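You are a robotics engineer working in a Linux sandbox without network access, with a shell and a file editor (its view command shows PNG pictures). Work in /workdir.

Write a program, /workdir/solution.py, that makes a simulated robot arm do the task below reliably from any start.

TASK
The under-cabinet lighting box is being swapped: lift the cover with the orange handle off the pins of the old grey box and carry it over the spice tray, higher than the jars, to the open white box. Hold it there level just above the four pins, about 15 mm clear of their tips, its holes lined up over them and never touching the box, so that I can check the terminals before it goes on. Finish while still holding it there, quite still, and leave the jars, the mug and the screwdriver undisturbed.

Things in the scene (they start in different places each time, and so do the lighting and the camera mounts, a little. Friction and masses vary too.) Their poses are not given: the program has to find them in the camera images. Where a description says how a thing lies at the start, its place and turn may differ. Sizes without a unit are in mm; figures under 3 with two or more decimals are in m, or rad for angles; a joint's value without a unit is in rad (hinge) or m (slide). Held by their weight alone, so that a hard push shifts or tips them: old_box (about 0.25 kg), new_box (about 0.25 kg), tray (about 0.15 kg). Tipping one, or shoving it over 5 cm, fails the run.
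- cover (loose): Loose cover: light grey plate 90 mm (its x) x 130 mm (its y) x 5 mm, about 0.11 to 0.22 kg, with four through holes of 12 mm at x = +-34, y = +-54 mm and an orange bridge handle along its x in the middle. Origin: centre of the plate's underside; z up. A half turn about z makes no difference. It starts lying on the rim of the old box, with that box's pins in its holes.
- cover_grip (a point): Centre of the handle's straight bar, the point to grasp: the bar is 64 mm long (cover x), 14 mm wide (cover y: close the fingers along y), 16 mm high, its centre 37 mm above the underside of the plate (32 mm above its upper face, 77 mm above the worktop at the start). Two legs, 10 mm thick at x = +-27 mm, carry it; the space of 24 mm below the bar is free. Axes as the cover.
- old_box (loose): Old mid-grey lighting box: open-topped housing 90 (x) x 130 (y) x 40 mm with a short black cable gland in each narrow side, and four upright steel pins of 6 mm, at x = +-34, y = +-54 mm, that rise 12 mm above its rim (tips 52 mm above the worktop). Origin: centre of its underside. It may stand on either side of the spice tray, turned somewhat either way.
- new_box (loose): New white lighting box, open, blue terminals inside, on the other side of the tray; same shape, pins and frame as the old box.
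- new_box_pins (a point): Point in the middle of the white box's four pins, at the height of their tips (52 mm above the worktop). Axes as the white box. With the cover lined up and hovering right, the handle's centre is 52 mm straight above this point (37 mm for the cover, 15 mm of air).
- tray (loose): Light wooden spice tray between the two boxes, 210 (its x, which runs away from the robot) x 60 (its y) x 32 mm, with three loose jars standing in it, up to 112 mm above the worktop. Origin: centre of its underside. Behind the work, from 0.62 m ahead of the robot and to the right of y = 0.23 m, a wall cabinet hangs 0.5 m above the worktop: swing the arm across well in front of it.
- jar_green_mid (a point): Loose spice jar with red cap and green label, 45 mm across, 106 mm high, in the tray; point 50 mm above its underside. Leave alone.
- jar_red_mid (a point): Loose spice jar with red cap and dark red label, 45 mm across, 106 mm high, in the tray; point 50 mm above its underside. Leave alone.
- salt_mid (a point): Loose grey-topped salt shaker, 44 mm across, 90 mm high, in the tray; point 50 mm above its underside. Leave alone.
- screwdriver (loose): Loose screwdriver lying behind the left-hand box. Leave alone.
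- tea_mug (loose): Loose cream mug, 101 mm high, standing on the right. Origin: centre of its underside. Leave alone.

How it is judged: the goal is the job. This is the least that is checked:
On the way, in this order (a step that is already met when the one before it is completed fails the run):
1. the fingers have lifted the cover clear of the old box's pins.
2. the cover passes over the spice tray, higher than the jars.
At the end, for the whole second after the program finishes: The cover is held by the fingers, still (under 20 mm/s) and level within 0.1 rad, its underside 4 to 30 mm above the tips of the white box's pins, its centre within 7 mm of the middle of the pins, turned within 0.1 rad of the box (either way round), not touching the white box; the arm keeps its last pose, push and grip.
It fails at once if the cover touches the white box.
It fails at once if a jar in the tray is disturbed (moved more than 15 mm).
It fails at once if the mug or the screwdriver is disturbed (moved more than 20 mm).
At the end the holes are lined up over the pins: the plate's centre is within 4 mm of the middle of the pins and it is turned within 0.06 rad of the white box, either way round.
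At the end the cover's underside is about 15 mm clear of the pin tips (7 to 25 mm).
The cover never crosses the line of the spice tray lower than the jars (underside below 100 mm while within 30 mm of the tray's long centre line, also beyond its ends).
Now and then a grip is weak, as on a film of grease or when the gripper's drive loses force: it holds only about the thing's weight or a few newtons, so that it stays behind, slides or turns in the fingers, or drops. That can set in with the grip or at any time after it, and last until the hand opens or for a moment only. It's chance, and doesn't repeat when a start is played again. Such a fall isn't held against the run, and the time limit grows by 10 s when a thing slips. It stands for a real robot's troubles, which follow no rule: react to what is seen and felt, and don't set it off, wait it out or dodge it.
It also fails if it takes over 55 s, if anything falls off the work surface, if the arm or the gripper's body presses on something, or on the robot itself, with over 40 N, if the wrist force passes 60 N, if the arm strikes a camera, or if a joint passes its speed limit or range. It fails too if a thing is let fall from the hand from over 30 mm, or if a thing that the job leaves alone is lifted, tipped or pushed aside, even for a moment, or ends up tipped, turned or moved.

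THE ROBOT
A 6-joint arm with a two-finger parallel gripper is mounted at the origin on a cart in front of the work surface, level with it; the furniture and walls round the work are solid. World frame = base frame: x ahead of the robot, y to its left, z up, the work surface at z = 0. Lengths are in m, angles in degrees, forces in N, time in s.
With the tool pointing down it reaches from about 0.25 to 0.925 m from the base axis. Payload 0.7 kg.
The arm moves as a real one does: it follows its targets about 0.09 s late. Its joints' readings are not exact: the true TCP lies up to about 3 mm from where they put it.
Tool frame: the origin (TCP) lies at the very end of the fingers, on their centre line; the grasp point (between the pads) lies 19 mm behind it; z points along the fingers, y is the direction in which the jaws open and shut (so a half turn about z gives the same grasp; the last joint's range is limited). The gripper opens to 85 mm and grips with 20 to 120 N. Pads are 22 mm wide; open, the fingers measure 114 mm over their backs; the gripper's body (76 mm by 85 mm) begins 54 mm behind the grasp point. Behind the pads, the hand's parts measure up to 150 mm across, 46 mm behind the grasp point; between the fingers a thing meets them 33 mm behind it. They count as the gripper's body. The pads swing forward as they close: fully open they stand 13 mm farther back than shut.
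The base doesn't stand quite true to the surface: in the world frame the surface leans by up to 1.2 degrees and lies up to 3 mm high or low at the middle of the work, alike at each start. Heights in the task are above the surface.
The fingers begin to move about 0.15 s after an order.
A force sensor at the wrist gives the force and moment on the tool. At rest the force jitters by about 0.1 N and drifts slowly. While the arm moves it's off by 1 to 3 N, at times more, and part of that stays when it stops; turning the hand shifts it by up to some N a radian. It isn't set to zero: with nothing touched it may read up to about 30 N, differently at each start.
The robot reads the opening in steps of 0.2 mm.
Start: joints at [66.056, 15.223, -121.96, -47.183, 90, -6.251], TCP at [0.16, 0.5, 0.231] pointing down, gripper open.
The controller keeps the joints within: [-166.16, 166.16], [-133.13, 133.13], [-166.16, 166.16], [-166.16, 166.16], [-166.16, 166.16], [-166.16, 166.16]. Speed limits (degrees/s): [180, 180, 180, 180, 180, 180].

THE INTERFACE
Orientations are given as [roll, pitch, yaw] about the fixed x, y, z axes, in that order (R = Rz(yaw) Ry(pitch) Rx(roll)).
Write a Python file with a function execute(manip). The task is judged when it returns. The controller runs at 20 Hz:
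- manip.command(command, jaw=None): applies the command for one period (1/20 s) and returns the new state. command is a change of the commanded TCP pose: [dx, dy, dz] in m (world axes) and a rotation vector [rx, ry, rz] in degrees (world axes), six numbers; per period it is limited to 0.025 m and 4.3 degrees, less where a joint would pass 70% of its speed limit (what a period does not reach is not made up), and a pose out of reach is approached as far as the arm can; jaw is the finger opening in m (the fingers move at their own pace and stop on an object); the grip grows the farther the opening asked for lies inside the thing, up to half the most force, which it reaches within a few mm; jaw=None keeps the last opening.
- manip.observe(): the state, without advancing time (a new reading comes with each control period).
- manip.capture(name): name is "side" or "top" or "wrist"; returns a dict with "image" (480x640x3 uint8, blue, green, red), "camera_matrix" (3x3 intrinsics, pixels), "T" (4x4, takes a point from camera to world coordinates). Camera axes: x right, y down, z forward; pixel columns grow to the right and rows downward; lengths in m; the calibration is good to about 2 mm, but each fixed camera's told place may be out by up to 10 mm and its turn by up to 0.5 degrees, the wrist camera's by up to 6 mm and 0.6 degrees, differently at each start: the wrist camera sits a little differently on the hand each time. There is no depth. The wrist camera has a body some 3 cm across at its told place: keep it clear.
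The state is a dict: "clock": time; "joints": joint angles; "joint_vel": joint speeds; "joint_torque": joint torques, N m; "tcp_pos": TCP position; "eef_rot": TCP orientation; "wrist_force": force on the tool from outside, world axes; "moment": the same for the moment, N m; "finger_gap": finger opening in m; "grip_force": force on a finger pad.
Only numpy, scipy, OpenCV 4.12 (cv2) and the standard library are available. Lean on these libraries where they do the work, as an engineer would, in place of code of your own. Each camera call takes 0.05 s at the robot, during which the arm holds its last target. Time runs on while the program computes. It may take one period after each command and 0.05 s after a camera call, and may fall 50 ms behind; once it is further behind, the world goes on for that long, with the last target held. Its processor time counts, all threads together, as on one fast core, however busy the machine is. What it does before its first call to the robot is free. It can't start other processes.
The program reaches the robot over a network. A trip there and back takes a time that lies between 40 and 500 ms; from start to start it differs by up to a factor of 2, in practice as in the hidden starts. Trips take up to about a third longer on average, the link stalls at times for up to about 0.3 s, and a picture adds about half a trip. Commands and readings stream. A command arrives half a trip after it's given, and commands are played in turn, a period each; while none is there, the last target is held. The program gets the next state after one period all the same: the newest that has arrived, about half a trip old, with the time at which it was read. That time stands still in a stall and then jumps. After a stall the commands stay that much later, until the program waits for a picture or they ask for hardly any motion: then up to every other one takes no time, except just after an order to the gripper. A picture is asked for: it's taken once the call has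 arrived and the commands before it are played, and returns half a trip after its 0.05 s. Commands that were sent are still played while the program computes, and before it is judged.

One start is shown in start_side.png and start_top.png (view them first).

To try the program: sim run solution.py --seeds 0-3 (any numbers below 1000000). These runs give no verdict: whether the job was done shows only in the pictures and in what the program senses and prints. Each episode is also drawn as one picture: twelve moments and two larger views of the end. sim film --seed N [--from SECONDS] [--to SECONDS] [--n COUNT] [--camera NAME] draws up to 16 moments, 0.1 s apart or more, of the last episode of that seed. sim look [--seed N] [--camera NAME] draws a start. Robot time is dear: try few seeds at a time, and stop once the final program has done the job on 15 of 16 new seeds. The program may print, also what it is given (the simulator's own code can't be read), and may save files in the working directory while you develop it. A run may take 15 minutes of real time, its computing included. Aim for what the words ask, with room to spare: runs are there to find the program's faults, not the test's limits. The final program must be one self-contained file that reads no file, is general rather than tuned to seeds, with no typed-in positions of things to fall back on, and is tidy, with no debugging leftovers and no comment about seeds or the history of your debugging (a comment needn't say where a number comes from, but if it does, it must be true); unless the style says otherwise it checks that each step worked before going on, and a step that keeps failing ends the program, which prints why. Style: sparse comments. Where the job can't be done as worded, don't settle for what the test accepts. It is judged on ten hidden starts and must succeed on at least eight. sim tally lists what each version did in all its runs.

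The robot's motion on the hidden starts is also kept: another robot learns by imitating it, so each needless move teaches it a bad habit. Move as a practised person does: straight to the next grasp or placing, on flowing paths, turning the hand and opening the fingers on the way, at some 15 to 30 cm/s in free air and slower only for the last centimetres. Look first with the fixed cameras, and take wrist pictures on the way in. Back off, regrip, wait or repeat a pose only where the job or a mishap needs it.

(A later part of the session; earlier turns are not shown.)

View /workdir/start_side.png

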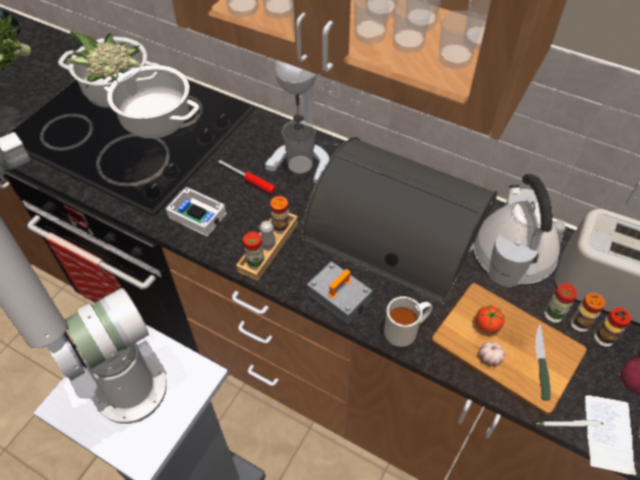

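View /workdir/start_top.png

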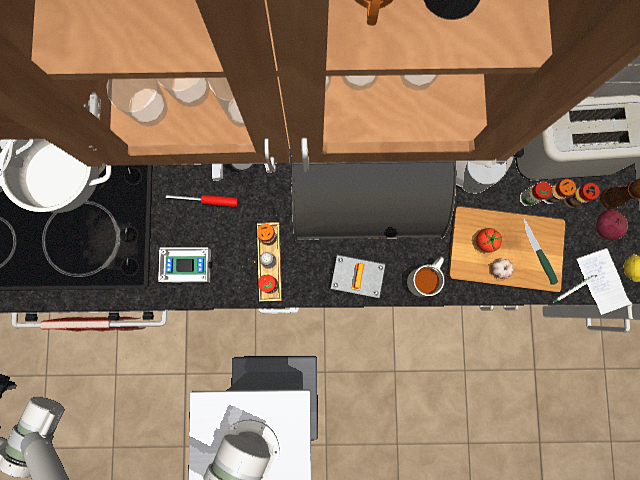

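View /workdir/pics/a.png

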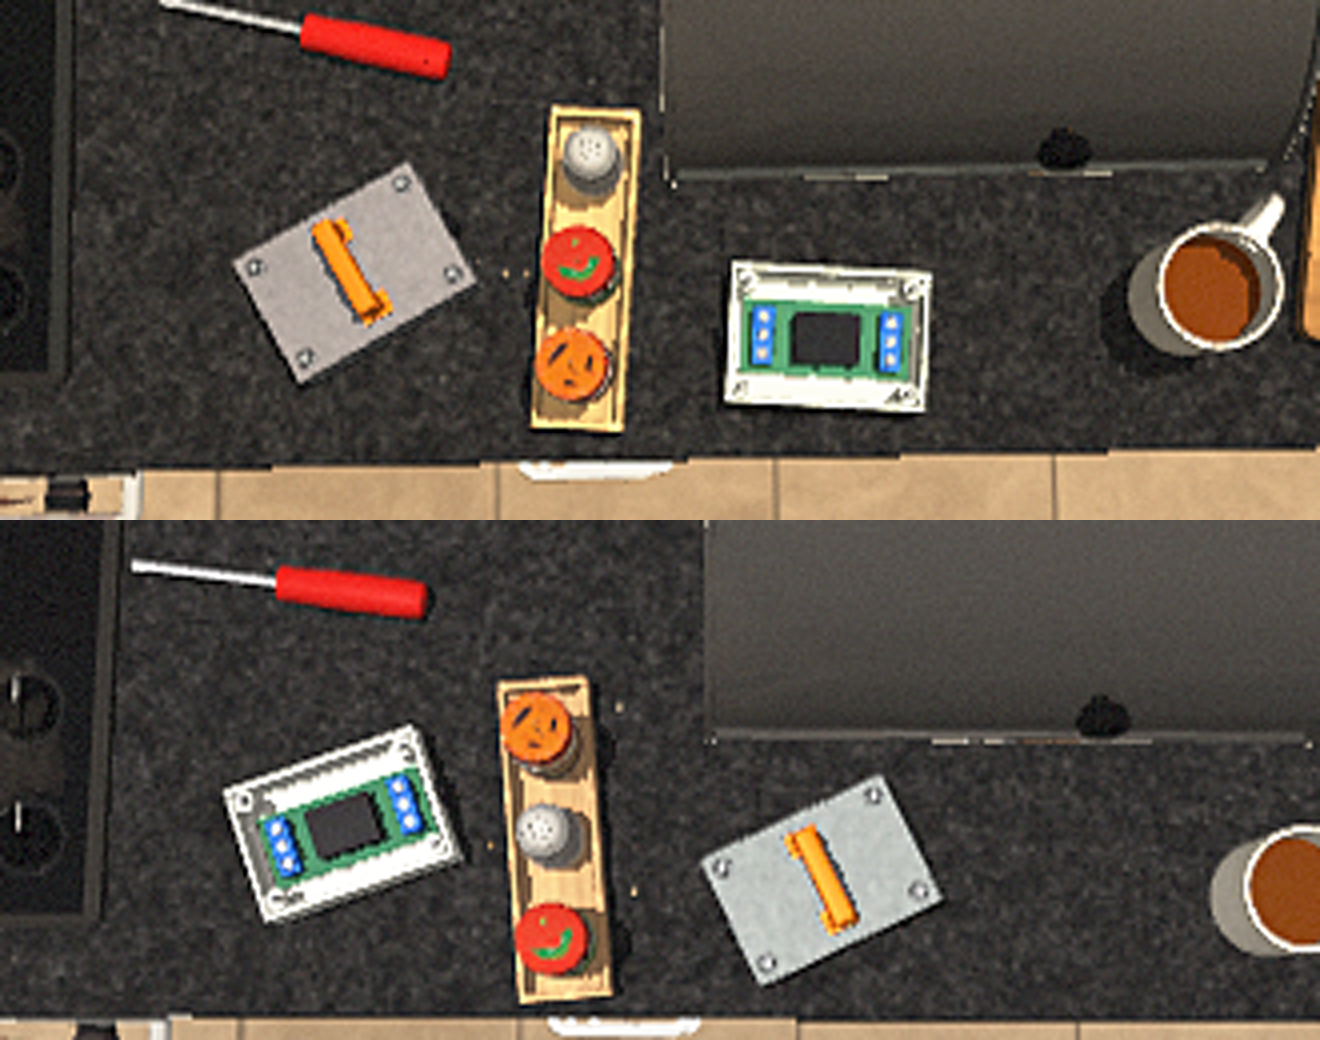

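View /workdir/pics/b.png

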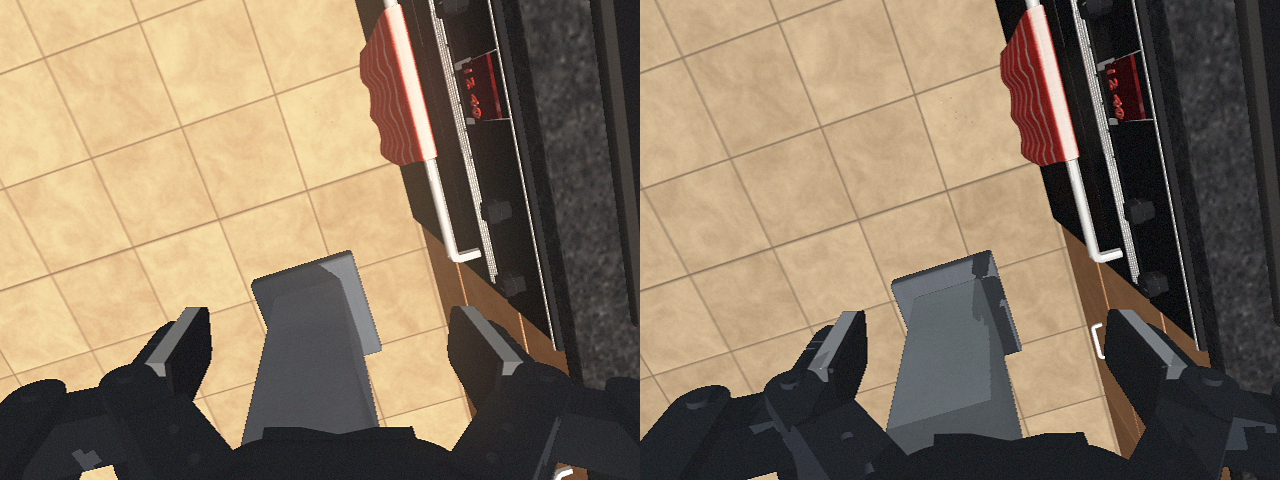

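```bash
cd /workdir; cat > probe1.py <<'E'
import numpy as np, pickle, time, os, cv2
from scipy.spatial.transform import Rotation as Rot
def planview(c,z,res=0.002,x0=0.3,x1=0.75,y0=-0.45,y1=0.45):
    Tc=np.linalg.inv(c['T'])
    A=np.array([[res,0,x0],[0,res,y0],[0,0,z],[0,0,1]])
    H=c['camera_matrix']@Tc[:3]@A
    return cv2.warpPerspective(c['image'],H,(int((x1-x0)/res),int((y1-y0)/res)),flags=cv2.INTER_LINEAR|cv2.WARP_INVERSE_MAP),A
def coarse(c):
    im,A=planview(c,0.042)
    hsv=cv2.cvtColor(im,cv2.COLOR_BGR2HSV)
    m=(cv2.GaussianBlur(hsv[...,2],(3,3),0)>105).astype(np.uint8)
    out={}
    for k in cv2.findContours(m,cv2.RETR_LIST,cv2.CHAIN_APPROX_SIMPLE)[0]:
        (u,v),(w,h),a=cv2.minAreaRect(k)
        if w>h: w,h,a=h,w,a-90
        if abs(w*2-92)<14 and abs(h*2-132)<14:
            f=np.zeros_like(m);cv2.fillPoly(f,[k],1);p=hsv[f>0]
            blue=((p[:,0]>45)&(p[:,0]<125)&(p[:,1]>100)).mean(); org=((p[:,0]>5)&(p[:,0]<28)&(p[:,1]>130)).mean()
            out['box' if blue>org else 'cover']=((A@[u,v,1])[:2],(a+90)%180-90)
    return out
def execute(manip):
    np.set_printoptions(precision=4,suppress=True)
    s=manip.observe()
    caps=[];log=[]
    def cap(n,tag):
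        c=manip.capture(n); c['s']=manip.observe(); c['tag']=tag; caps.append(c); return c
    o=coarse(cap('top','top')); print(o); cap('side','side'); cap('wrist','start')
    P=[s['tcp_pos'].copy(),Rot.from_euler('xyz',s['eef_rot'],degrees=True)]
    def go(p,yaw,jaw=None,v=0.22,wait=6):
        p=np.array(p);R=Rot.from_euler('xyz',[180,0,yaw],degrees=True)
        d=p-P[0];r=(R*P[1].inv()).as_rotvec(degrees=True)
        n=int(max(8,1.5*np.linalg.norm(d)/v*20,1.5*np.linalg.norm(r)/3.5))
        t=np.linspace(0,1,n+1);w=np.diff(t*t*(3-2*t))
        for k in list(w)+[0]*wait:
            st=manip.command(np.r_[d*k,r*k],jaw); log.append(st)
        P[:]=p,R
        print(p,yaw,st['tcp_pos'],st['eef_rot'],st['clock'],st['finger_gap'],st['grip_force'],st['joints'])
    (c,a),(b,ba)=o['cover'],o['box']
    go([*c,0.17],a,0.085);cap('wrist','c17')
    go([*c,0.12],a,0.045);cap('wrist','c12')
    go([*c,0.058],a,v=0.1);cap('wrist','c06')
    go([*c,0.058],a,0.0,wait=12);cap('wrist','grip')
    go([*c,0.16],a,v=0.12);cap('wrist','lift')
    go([*(c*0.3+b*0.7),0.16],ba);cap('wrist','mid')
    go([*b,0.16],ba);cap('wrist','b16');cap('top','top2');cap('side','side2')
    go([*b,0.125],ba);cap('wrist','b125')
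    go([*b,0.095],ba);cap('wrist','b095')
    k=len(os.listdir('/workdir/data'))
    pickle.dump((caps,log,o),open(f'/workdir/data/p1_{k}.pkl','wb'))
E
python3 -c "
from probe1 import *
for k in (0,1):
    d=pickle.load(open(f'data/p0_{k}.pkl','rb'));print(coarse(d['top']))
    print(np.linalg.inv(np.r_[np.c_[Rot.from_euler('xyz',d['s']['eef_rot'],degrees=True).as_matrix(),d['s']['tcp_pos']],[[0,0,0,1]]])@d['wrist']['T'])
a,b=[cv2.cvtColor(pickle.load(open(f'data/p0_{k}.pkl','rb'))['wrist']['image'],6) for k in (0,1)]
for x,y in ((130,50),(180,130),(320,200),(255,285),(460,255),(400,160),(490,100),(510,285),(200,315),(265,432),(410,432)):
    r=cv2.matchTemplate(b,a[y-20:y+20,x-20:x+20],cv2.TM_CCOEFF_NORMED)[y-45:y+5,x-45:x+5];print(x,y,np.array(cv2.minMaxLoc(r)[3])-25)
"; sim run probe1.py --seeds 0-1
```

```text
{'cover': (array([0.48802832, 0.09234912]), 29.05460548400879), 'box': (array([ 0.44015735, -0.21279697]), -4.0856170654296875)}
[[-8.37924004e-04 -9.63154665e-01 -2.68946816e-01  6.93269287e-02]
 [ 9.99998754e-01 -4.47174937e-04 -1.51414447e-03 -7.84972833e-03]
 [ 1.33808903e-03 -2.68947749e-01  9.63153839e-01 -1.41995272e-01]
 [ 0.00000000e+00  0.00000000e+00  0.00000000e+00  1.00000000e+00]]
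{'box': (array([0.50072697, 0.11465332]), 19.50244903564453), 'cover': (array([ 0.4643923 , -0.19763844]), 25.559961318969727)}
[[-8.42685099e-04 -9.63153706e-01 -2.68950235e-01  6.93257957e-02]
 [ 9.99998748e-01 -4.51389708e-04 -1.51673552e-03 -7.84754635e-03]
 [ 1.33944807e-03 -2.68951177e-01  9.63152880e-01 -1.41991520e-01]
 [ 0.00000000e+00  0.00000000e+00  0.00000000e+00  1.00000000e+00]]
130 50 [-1  0]
180 130 [-1  0]
320 200 [0 0]
255 285 [0 0]
460 255 [2 0]
400 160 [0 0]
490 100 [4 1]
510 285 [2 1]
200 315 [17  4]
265 432 [  5 -15]
410 432 [24  6]
seed 0: ran (18.6 s)
  peaks (forces smoothed over 0.04 s; joint_speed as a share of its limit): {'wrist_N': 4.54, 'joint_speed': 0.2}
  printed:
    {'box': (array([0.5007, 0.1147]), 19.50244903564453), 'cover': (array([ 0.4644, -0.1976]), 25.559961318969727)}
    [ 0.4644 -0.1976  0.17  ] 25.559961318969727 [ 0.4645 -0.1973  0.1705] [179.9942  -0.0732  25.5615] 6.1 0.084992 0.0 [ -29.5449   20.8972 -129.5291  -60.4729   90.0567  -55.1064]
    [ 0.4644 -0.1976  0.12  ] 25.559961318969727 [ 0.4658 -0.1981  0.1203] [-179.9887   -0.0613   25.5615] 7.0333 0.044986 0.0 [ -29.545    28.4799 -131.8186  -70.3243   90.0568  -55.1065]
    [ 0.4644 -0.1976  0.058 ] 25.559961318969727 [ 0.4644 -0.1973  0.0582] [-179.9772   -0.0531   25.5611] 8.4833 0.044986 0.0 [ -29.5452   38.6454 -133.6134  -82.2704   90.0565  -55.1063]
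    [ 0.4644 -0.1976  0.058 ] 25.559961318969727 [ 0.4646 -0.1973  0.0583] [179.9931  -0.111   25.5617] 9.7583 0.012782 60.61680793762207 [ -29.545    38.6434 -133.613   -82.3255   90.0871  -55.1066]
    [ 0.4644 -0.1976  0.16  ] 25.559961318969727 [ 0.4641 -0.197   0.1605] [-179.9733   -0.0851   25.5612] 11.5167 0.012782 60.096187591552734 [ -29.545    22.2794 -130.1929  -62.4991   90.085   -55.1062]
    [0.4898 0.021  0.16  ] 19.50244903564453 [0.4897 0.0211 0.1613] [179.9454  -0.1647  19.4982] 13.5667 0.012782 60.11710524559021 [  -4.239    21.1141 -132.473   -63.7598   90.0164  -23.7371]
    [0.5007 0.1147 0.16  ] 19.50244903564453 [0.5006 0.1157 0.1603] [-179.9973   -0.0604   19.5976] 14.7083 0.012782 60.09853005409241 [   6.6181   23.0338 -128.6824  -61.7745   90.0162  -12.9795]
    [0.5007 0.1147 0.125 ] 19.50244903564453 [0.502  0.1153 0.1256] [179.9795  -0.0977  19.529 ] 16.0667 0.012782 60.09331226348877 [   6.5668   28.2108 -130.1976  -68.5082   90.002   -12.9622]
    [0.5007 0.1147 0.095 ] 19.50244903564453 [0.5006 0.1149 0.0951] [179.9989  -0.0149  19.4957] 17.0 0.012782 60.08668541908264 [   6.5334   32.8493 -131.4129  -74.277    90.0022  -12.9623]
seed 1: ran (16.52 s)
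  peaks (forces smoothed over 0.04 s; joint_speed as a share of its limit): {'wrist_N': 6.41, 'joint_speed': 0.18}
  printed:
    {'cover': (array([0.488 , 0.0923]), 29.05460548400879), 'box': (array([ 0.4402, -0.2128]), -4.0856170654296875)}
    [0.488  0.0923 0.17  ] 29.05460548400879 [0.4882 0.0926 0.1705] [179.9798  -0.0909  29.0569] 4.3833 0.084992 0.0 [   4.1294   20.2728 -130.7815  -61.1453   90.0199  -24.9275]
    [0.488  0.0923 0.12  ] 29.05460548400879 [0.4896 0.0927 0.1203] [179.9919  -0.0728  29.0569] 5.2833 0.044986 0.0 [   4.1297   28.0482 -133.133   -71.2507   90.0234  -24.9273]
    [0.488  0.0923 0.058 ] 29.05460548400879 [0.4881 0.0926 0.0583] [179.999   -0.0574  29.0565] 6.6917 0.044986 0.0 [   4.129    38.4664 -134.9406  -83.4595   90.0233  -24.9275]
    [0.488  0.0923 0.058 ] 29.05460548400879 [0.4885 0.0927 0.0586] [179.9887  -0.1681  29.0509] 7.9083 0.012782 60.68945288658142 [   4.1231   38.4624 -134.9388  -83.5585   90.0606  -24.9277]
    [0.488  0.0923 0.16  ] 29.05460548400879 [0.4877 0.0927 0.1604] [-179.9657   -0.0649   29.0508] 9.6833 0.012782 59.71774935722351 [   4.1233   21.6989 -131.4385  -63.1817   90.0585  -24.9275]
    [ 0.4545 -0.1213  0.16  ] -4.0856170654296875 [ 0.4542 -0.1211  0.1616] [179.93    -0.2201  -4.1096] 11.65 0.012782 59.71720576286316 [ -21.9185   19.5652 -135.6323  -65.4285   90.0007  -17.8087]
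    [ 0.4402 -0.2128  0.16  ] -4.0856170654296875 [ 0.44   -0.2129  0.1604] [179.9731  -0.0516  -4.1735] 12.7417 0.012782 59.72534894943237 [ -32.5373   21.1428 -132.6421  -63.843    90.0008  -28.3638]
    [ 0.4402 -0.2128  0.125 ] -4.0856170654296875 [ 0.4411 -0.2135  0.1254] [179.9923  -0.0819  -4.1318] 14.05 0.012782 59.72295820713043 [ -32.5376   26.7554 -134.2716  -71.1027   90.0322  -28.4058]
    [ 0.4402 -0.2128  0.095 ] -4.0856170654296875 [ 0.44   -0.2128  0.0954] [-179.9938   -0.0561   -4.1318] 14.9667 0.012782 59.72144901752472 [ -32.5379   31.7682 -135.5506  -77.3653   90.0321  -28.406 ]
seed 0 drawn, picture: /workdir/pics/film_4_0.png
seed 1 drawn, picture: /workdir/pics/film_4_1.png
2 run
```

```bash
cd /workdir; ls data; cat > v1.py <<'E'
import pickle,cv2,numpy as np,glob
for i,f in enumerate(sorted(glob.glob('data/p1*'))):
    caps,log,o=pickle.load(open(f,'rb'))
    D={c['tag']:c['image'] for c in caps}
    t=['c17','c12','c06','grip','lift','mid','b16','b125','b095']
    cv2.imwrite(f'pics/w{i}.png',np.vstack([np.hstack([D[k] for k in t[j:j+3]]) for j in (0,3,6)]))
E
python3 v1.py
```

View /workdir/pics/w0.png

View /workdir/pics/w1.png

View /workdir/pics/film_4_0.png

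```text
p0_0.pkl
p0_1.pkl
p1_2.pkl
p1_3.pkl
```

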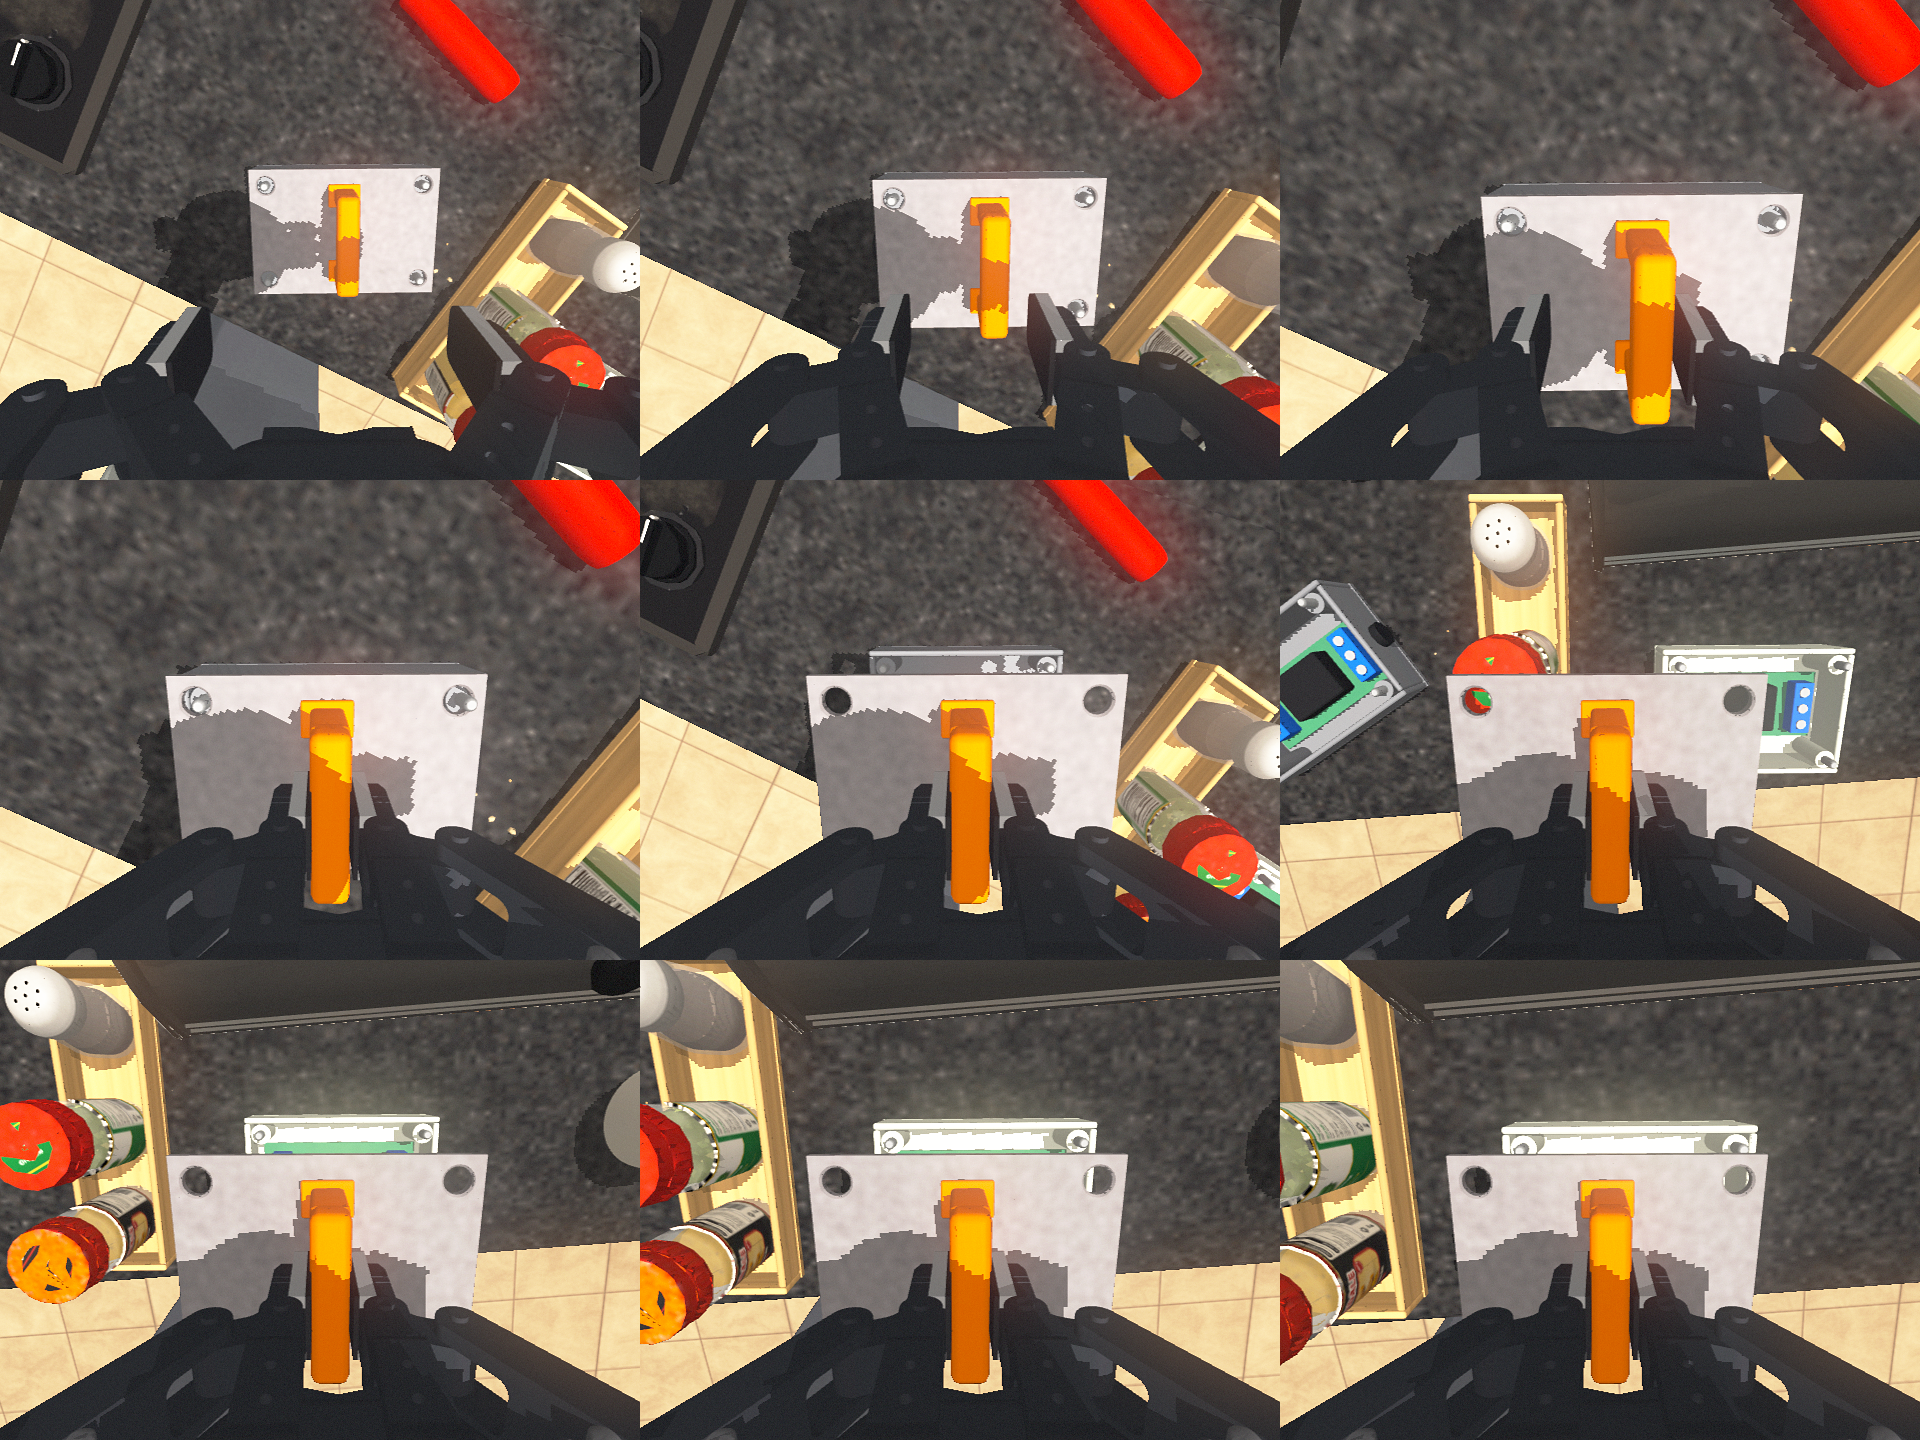

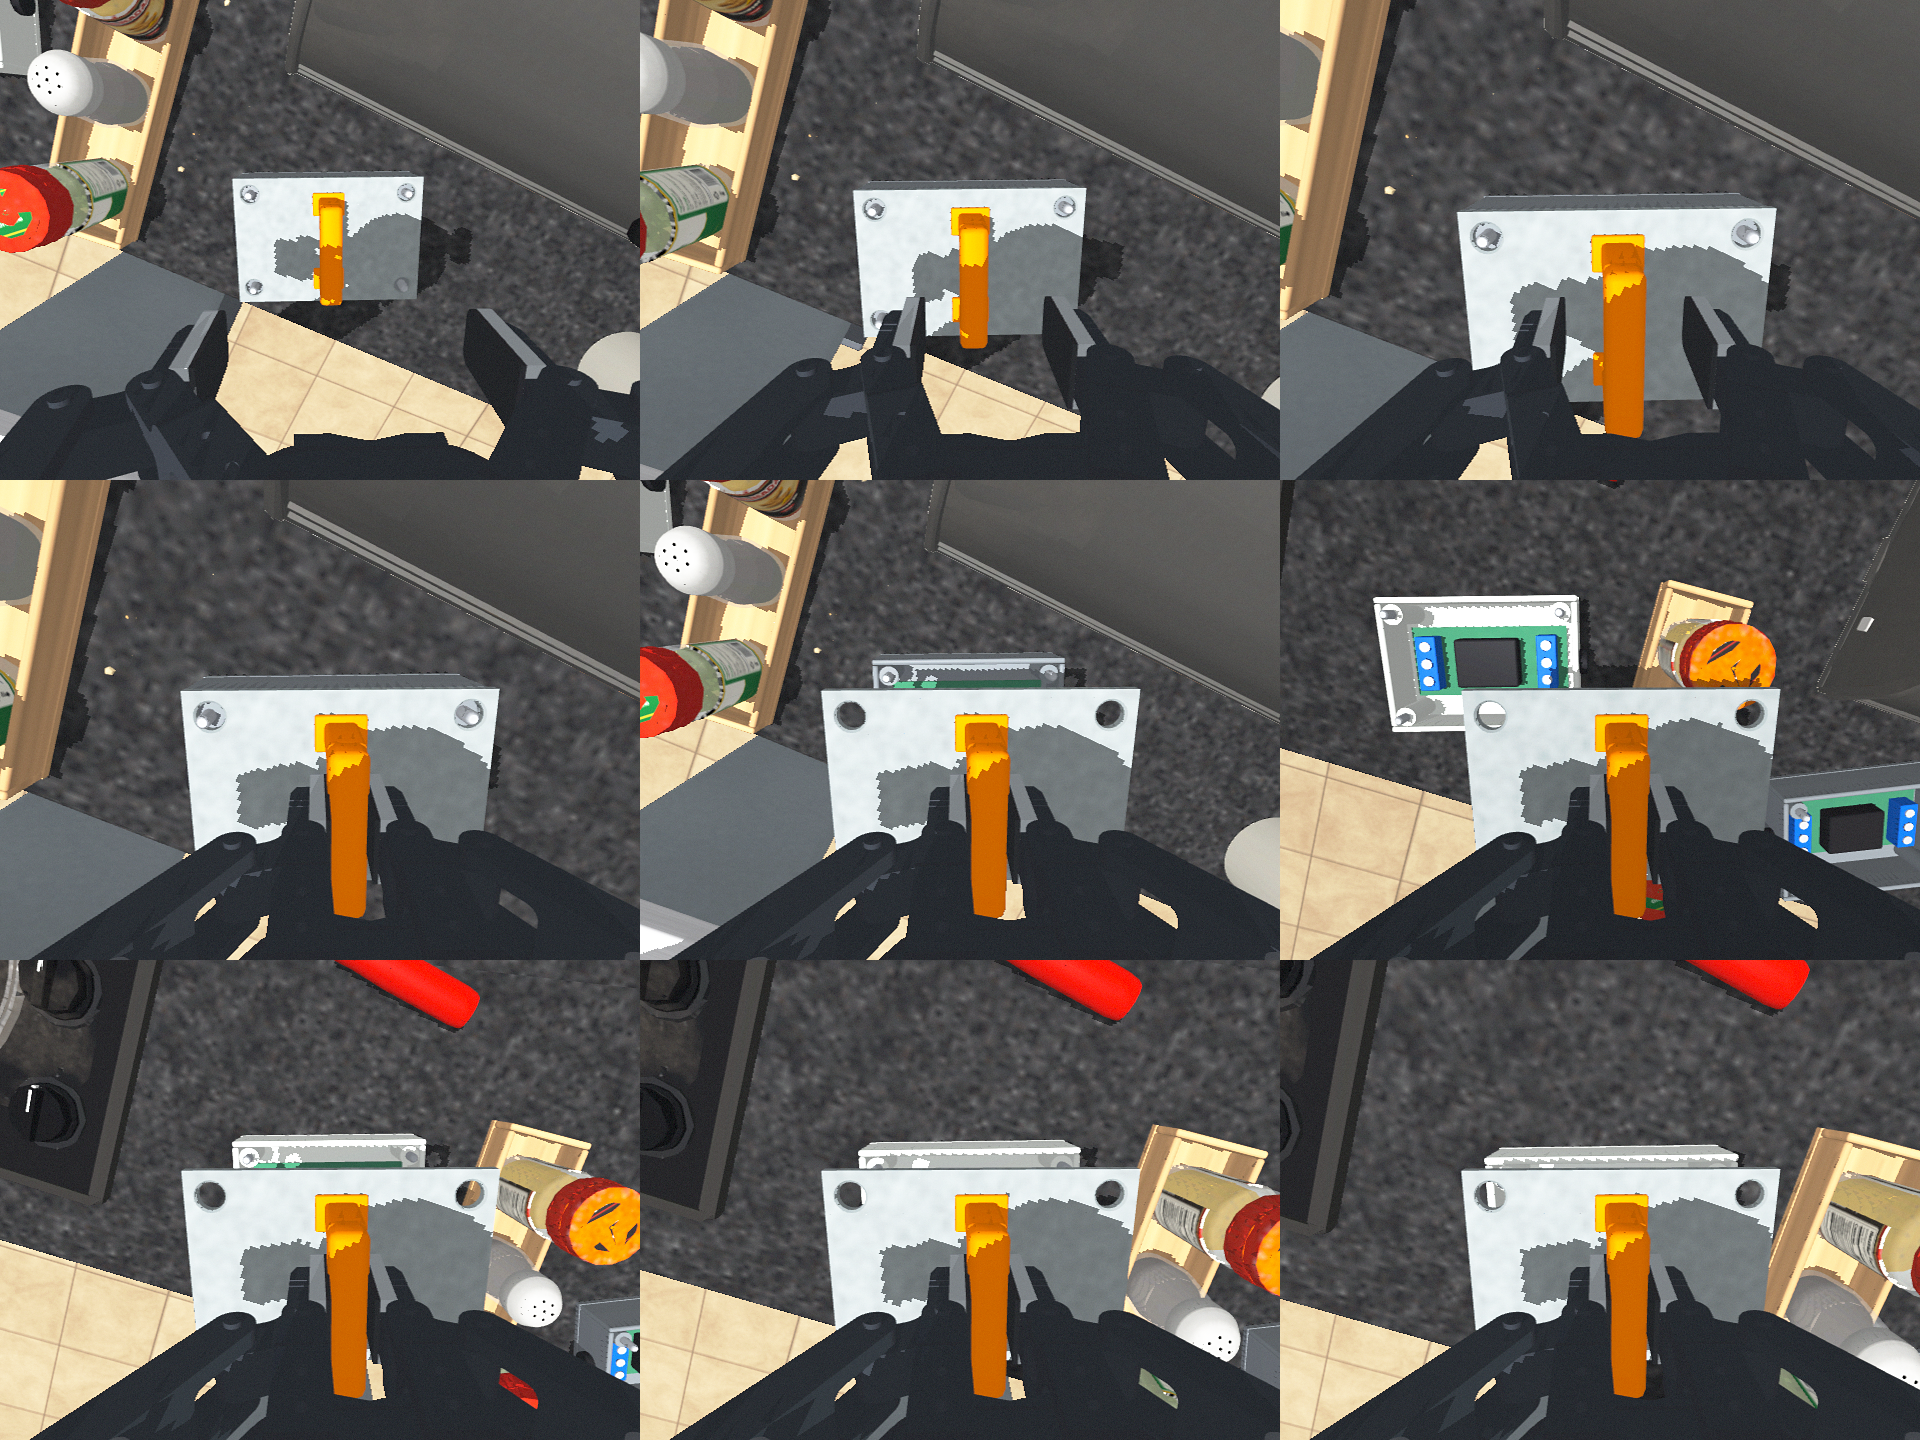

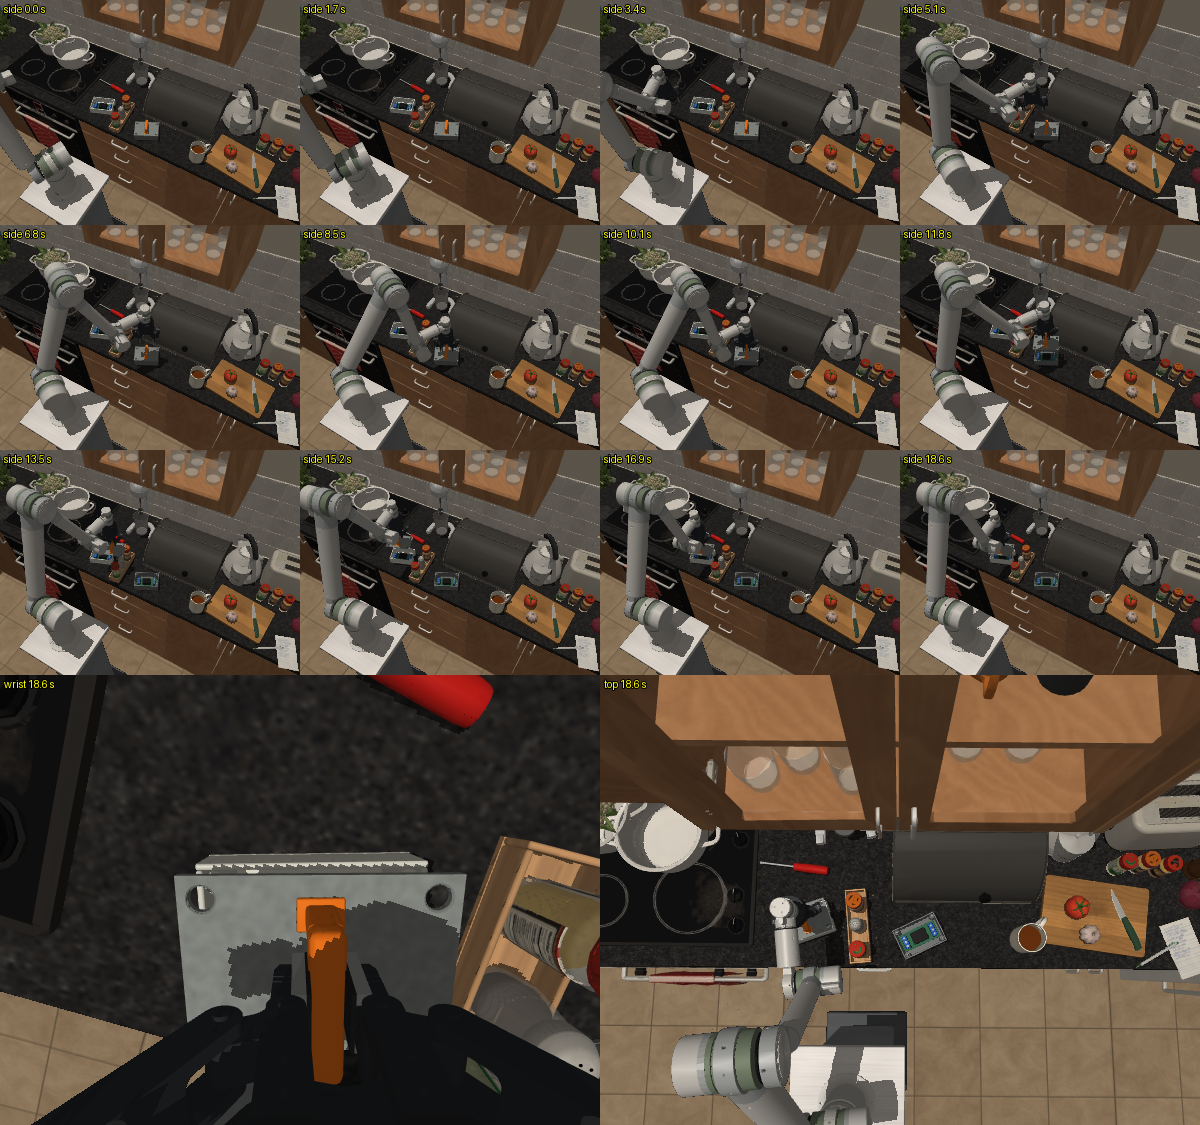

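```bash
cd /workdir; cat > v2.py <<'E'
import pickle,cv2,numpy as np,glob
D=[{c['tag']:c['image'] for c in pickle.load(open(f,'rb'))[0]} for f in sorted(glob.glob('data/p1*'))]
z=lambda im,x,y,w=240,h=160,k=4:cv2.resize(im[y:y+h,x:x+w],None,fx=k,fy=k,interpolation=cv2.INTER_NEAREST)
cv2.imwrite('pics/a.png',np.vstack([np.hstack([z(D[0]['mid'],360,150),z(D[1]['mid'],80,100)]),np.hstack([z(D[0]['b125'],150,130),z(D[1]['b125'],290,140)]),np.hstack([z(D[1]['c12'],210,175),z(D[0]['c12'],230,170)])]))
g=lambda im:(255*(im/255.)**0.6).astype(np.uint8)
cv2.imwrite('pics/b.png',np.vstack([np.hstack([z(g(d['start']),100,290),z(g(d['start']),390,290)]) for d in D]))
E
python3 v2.py
```

View /workdir/pics/a.png

View /workdir/pics/b.png

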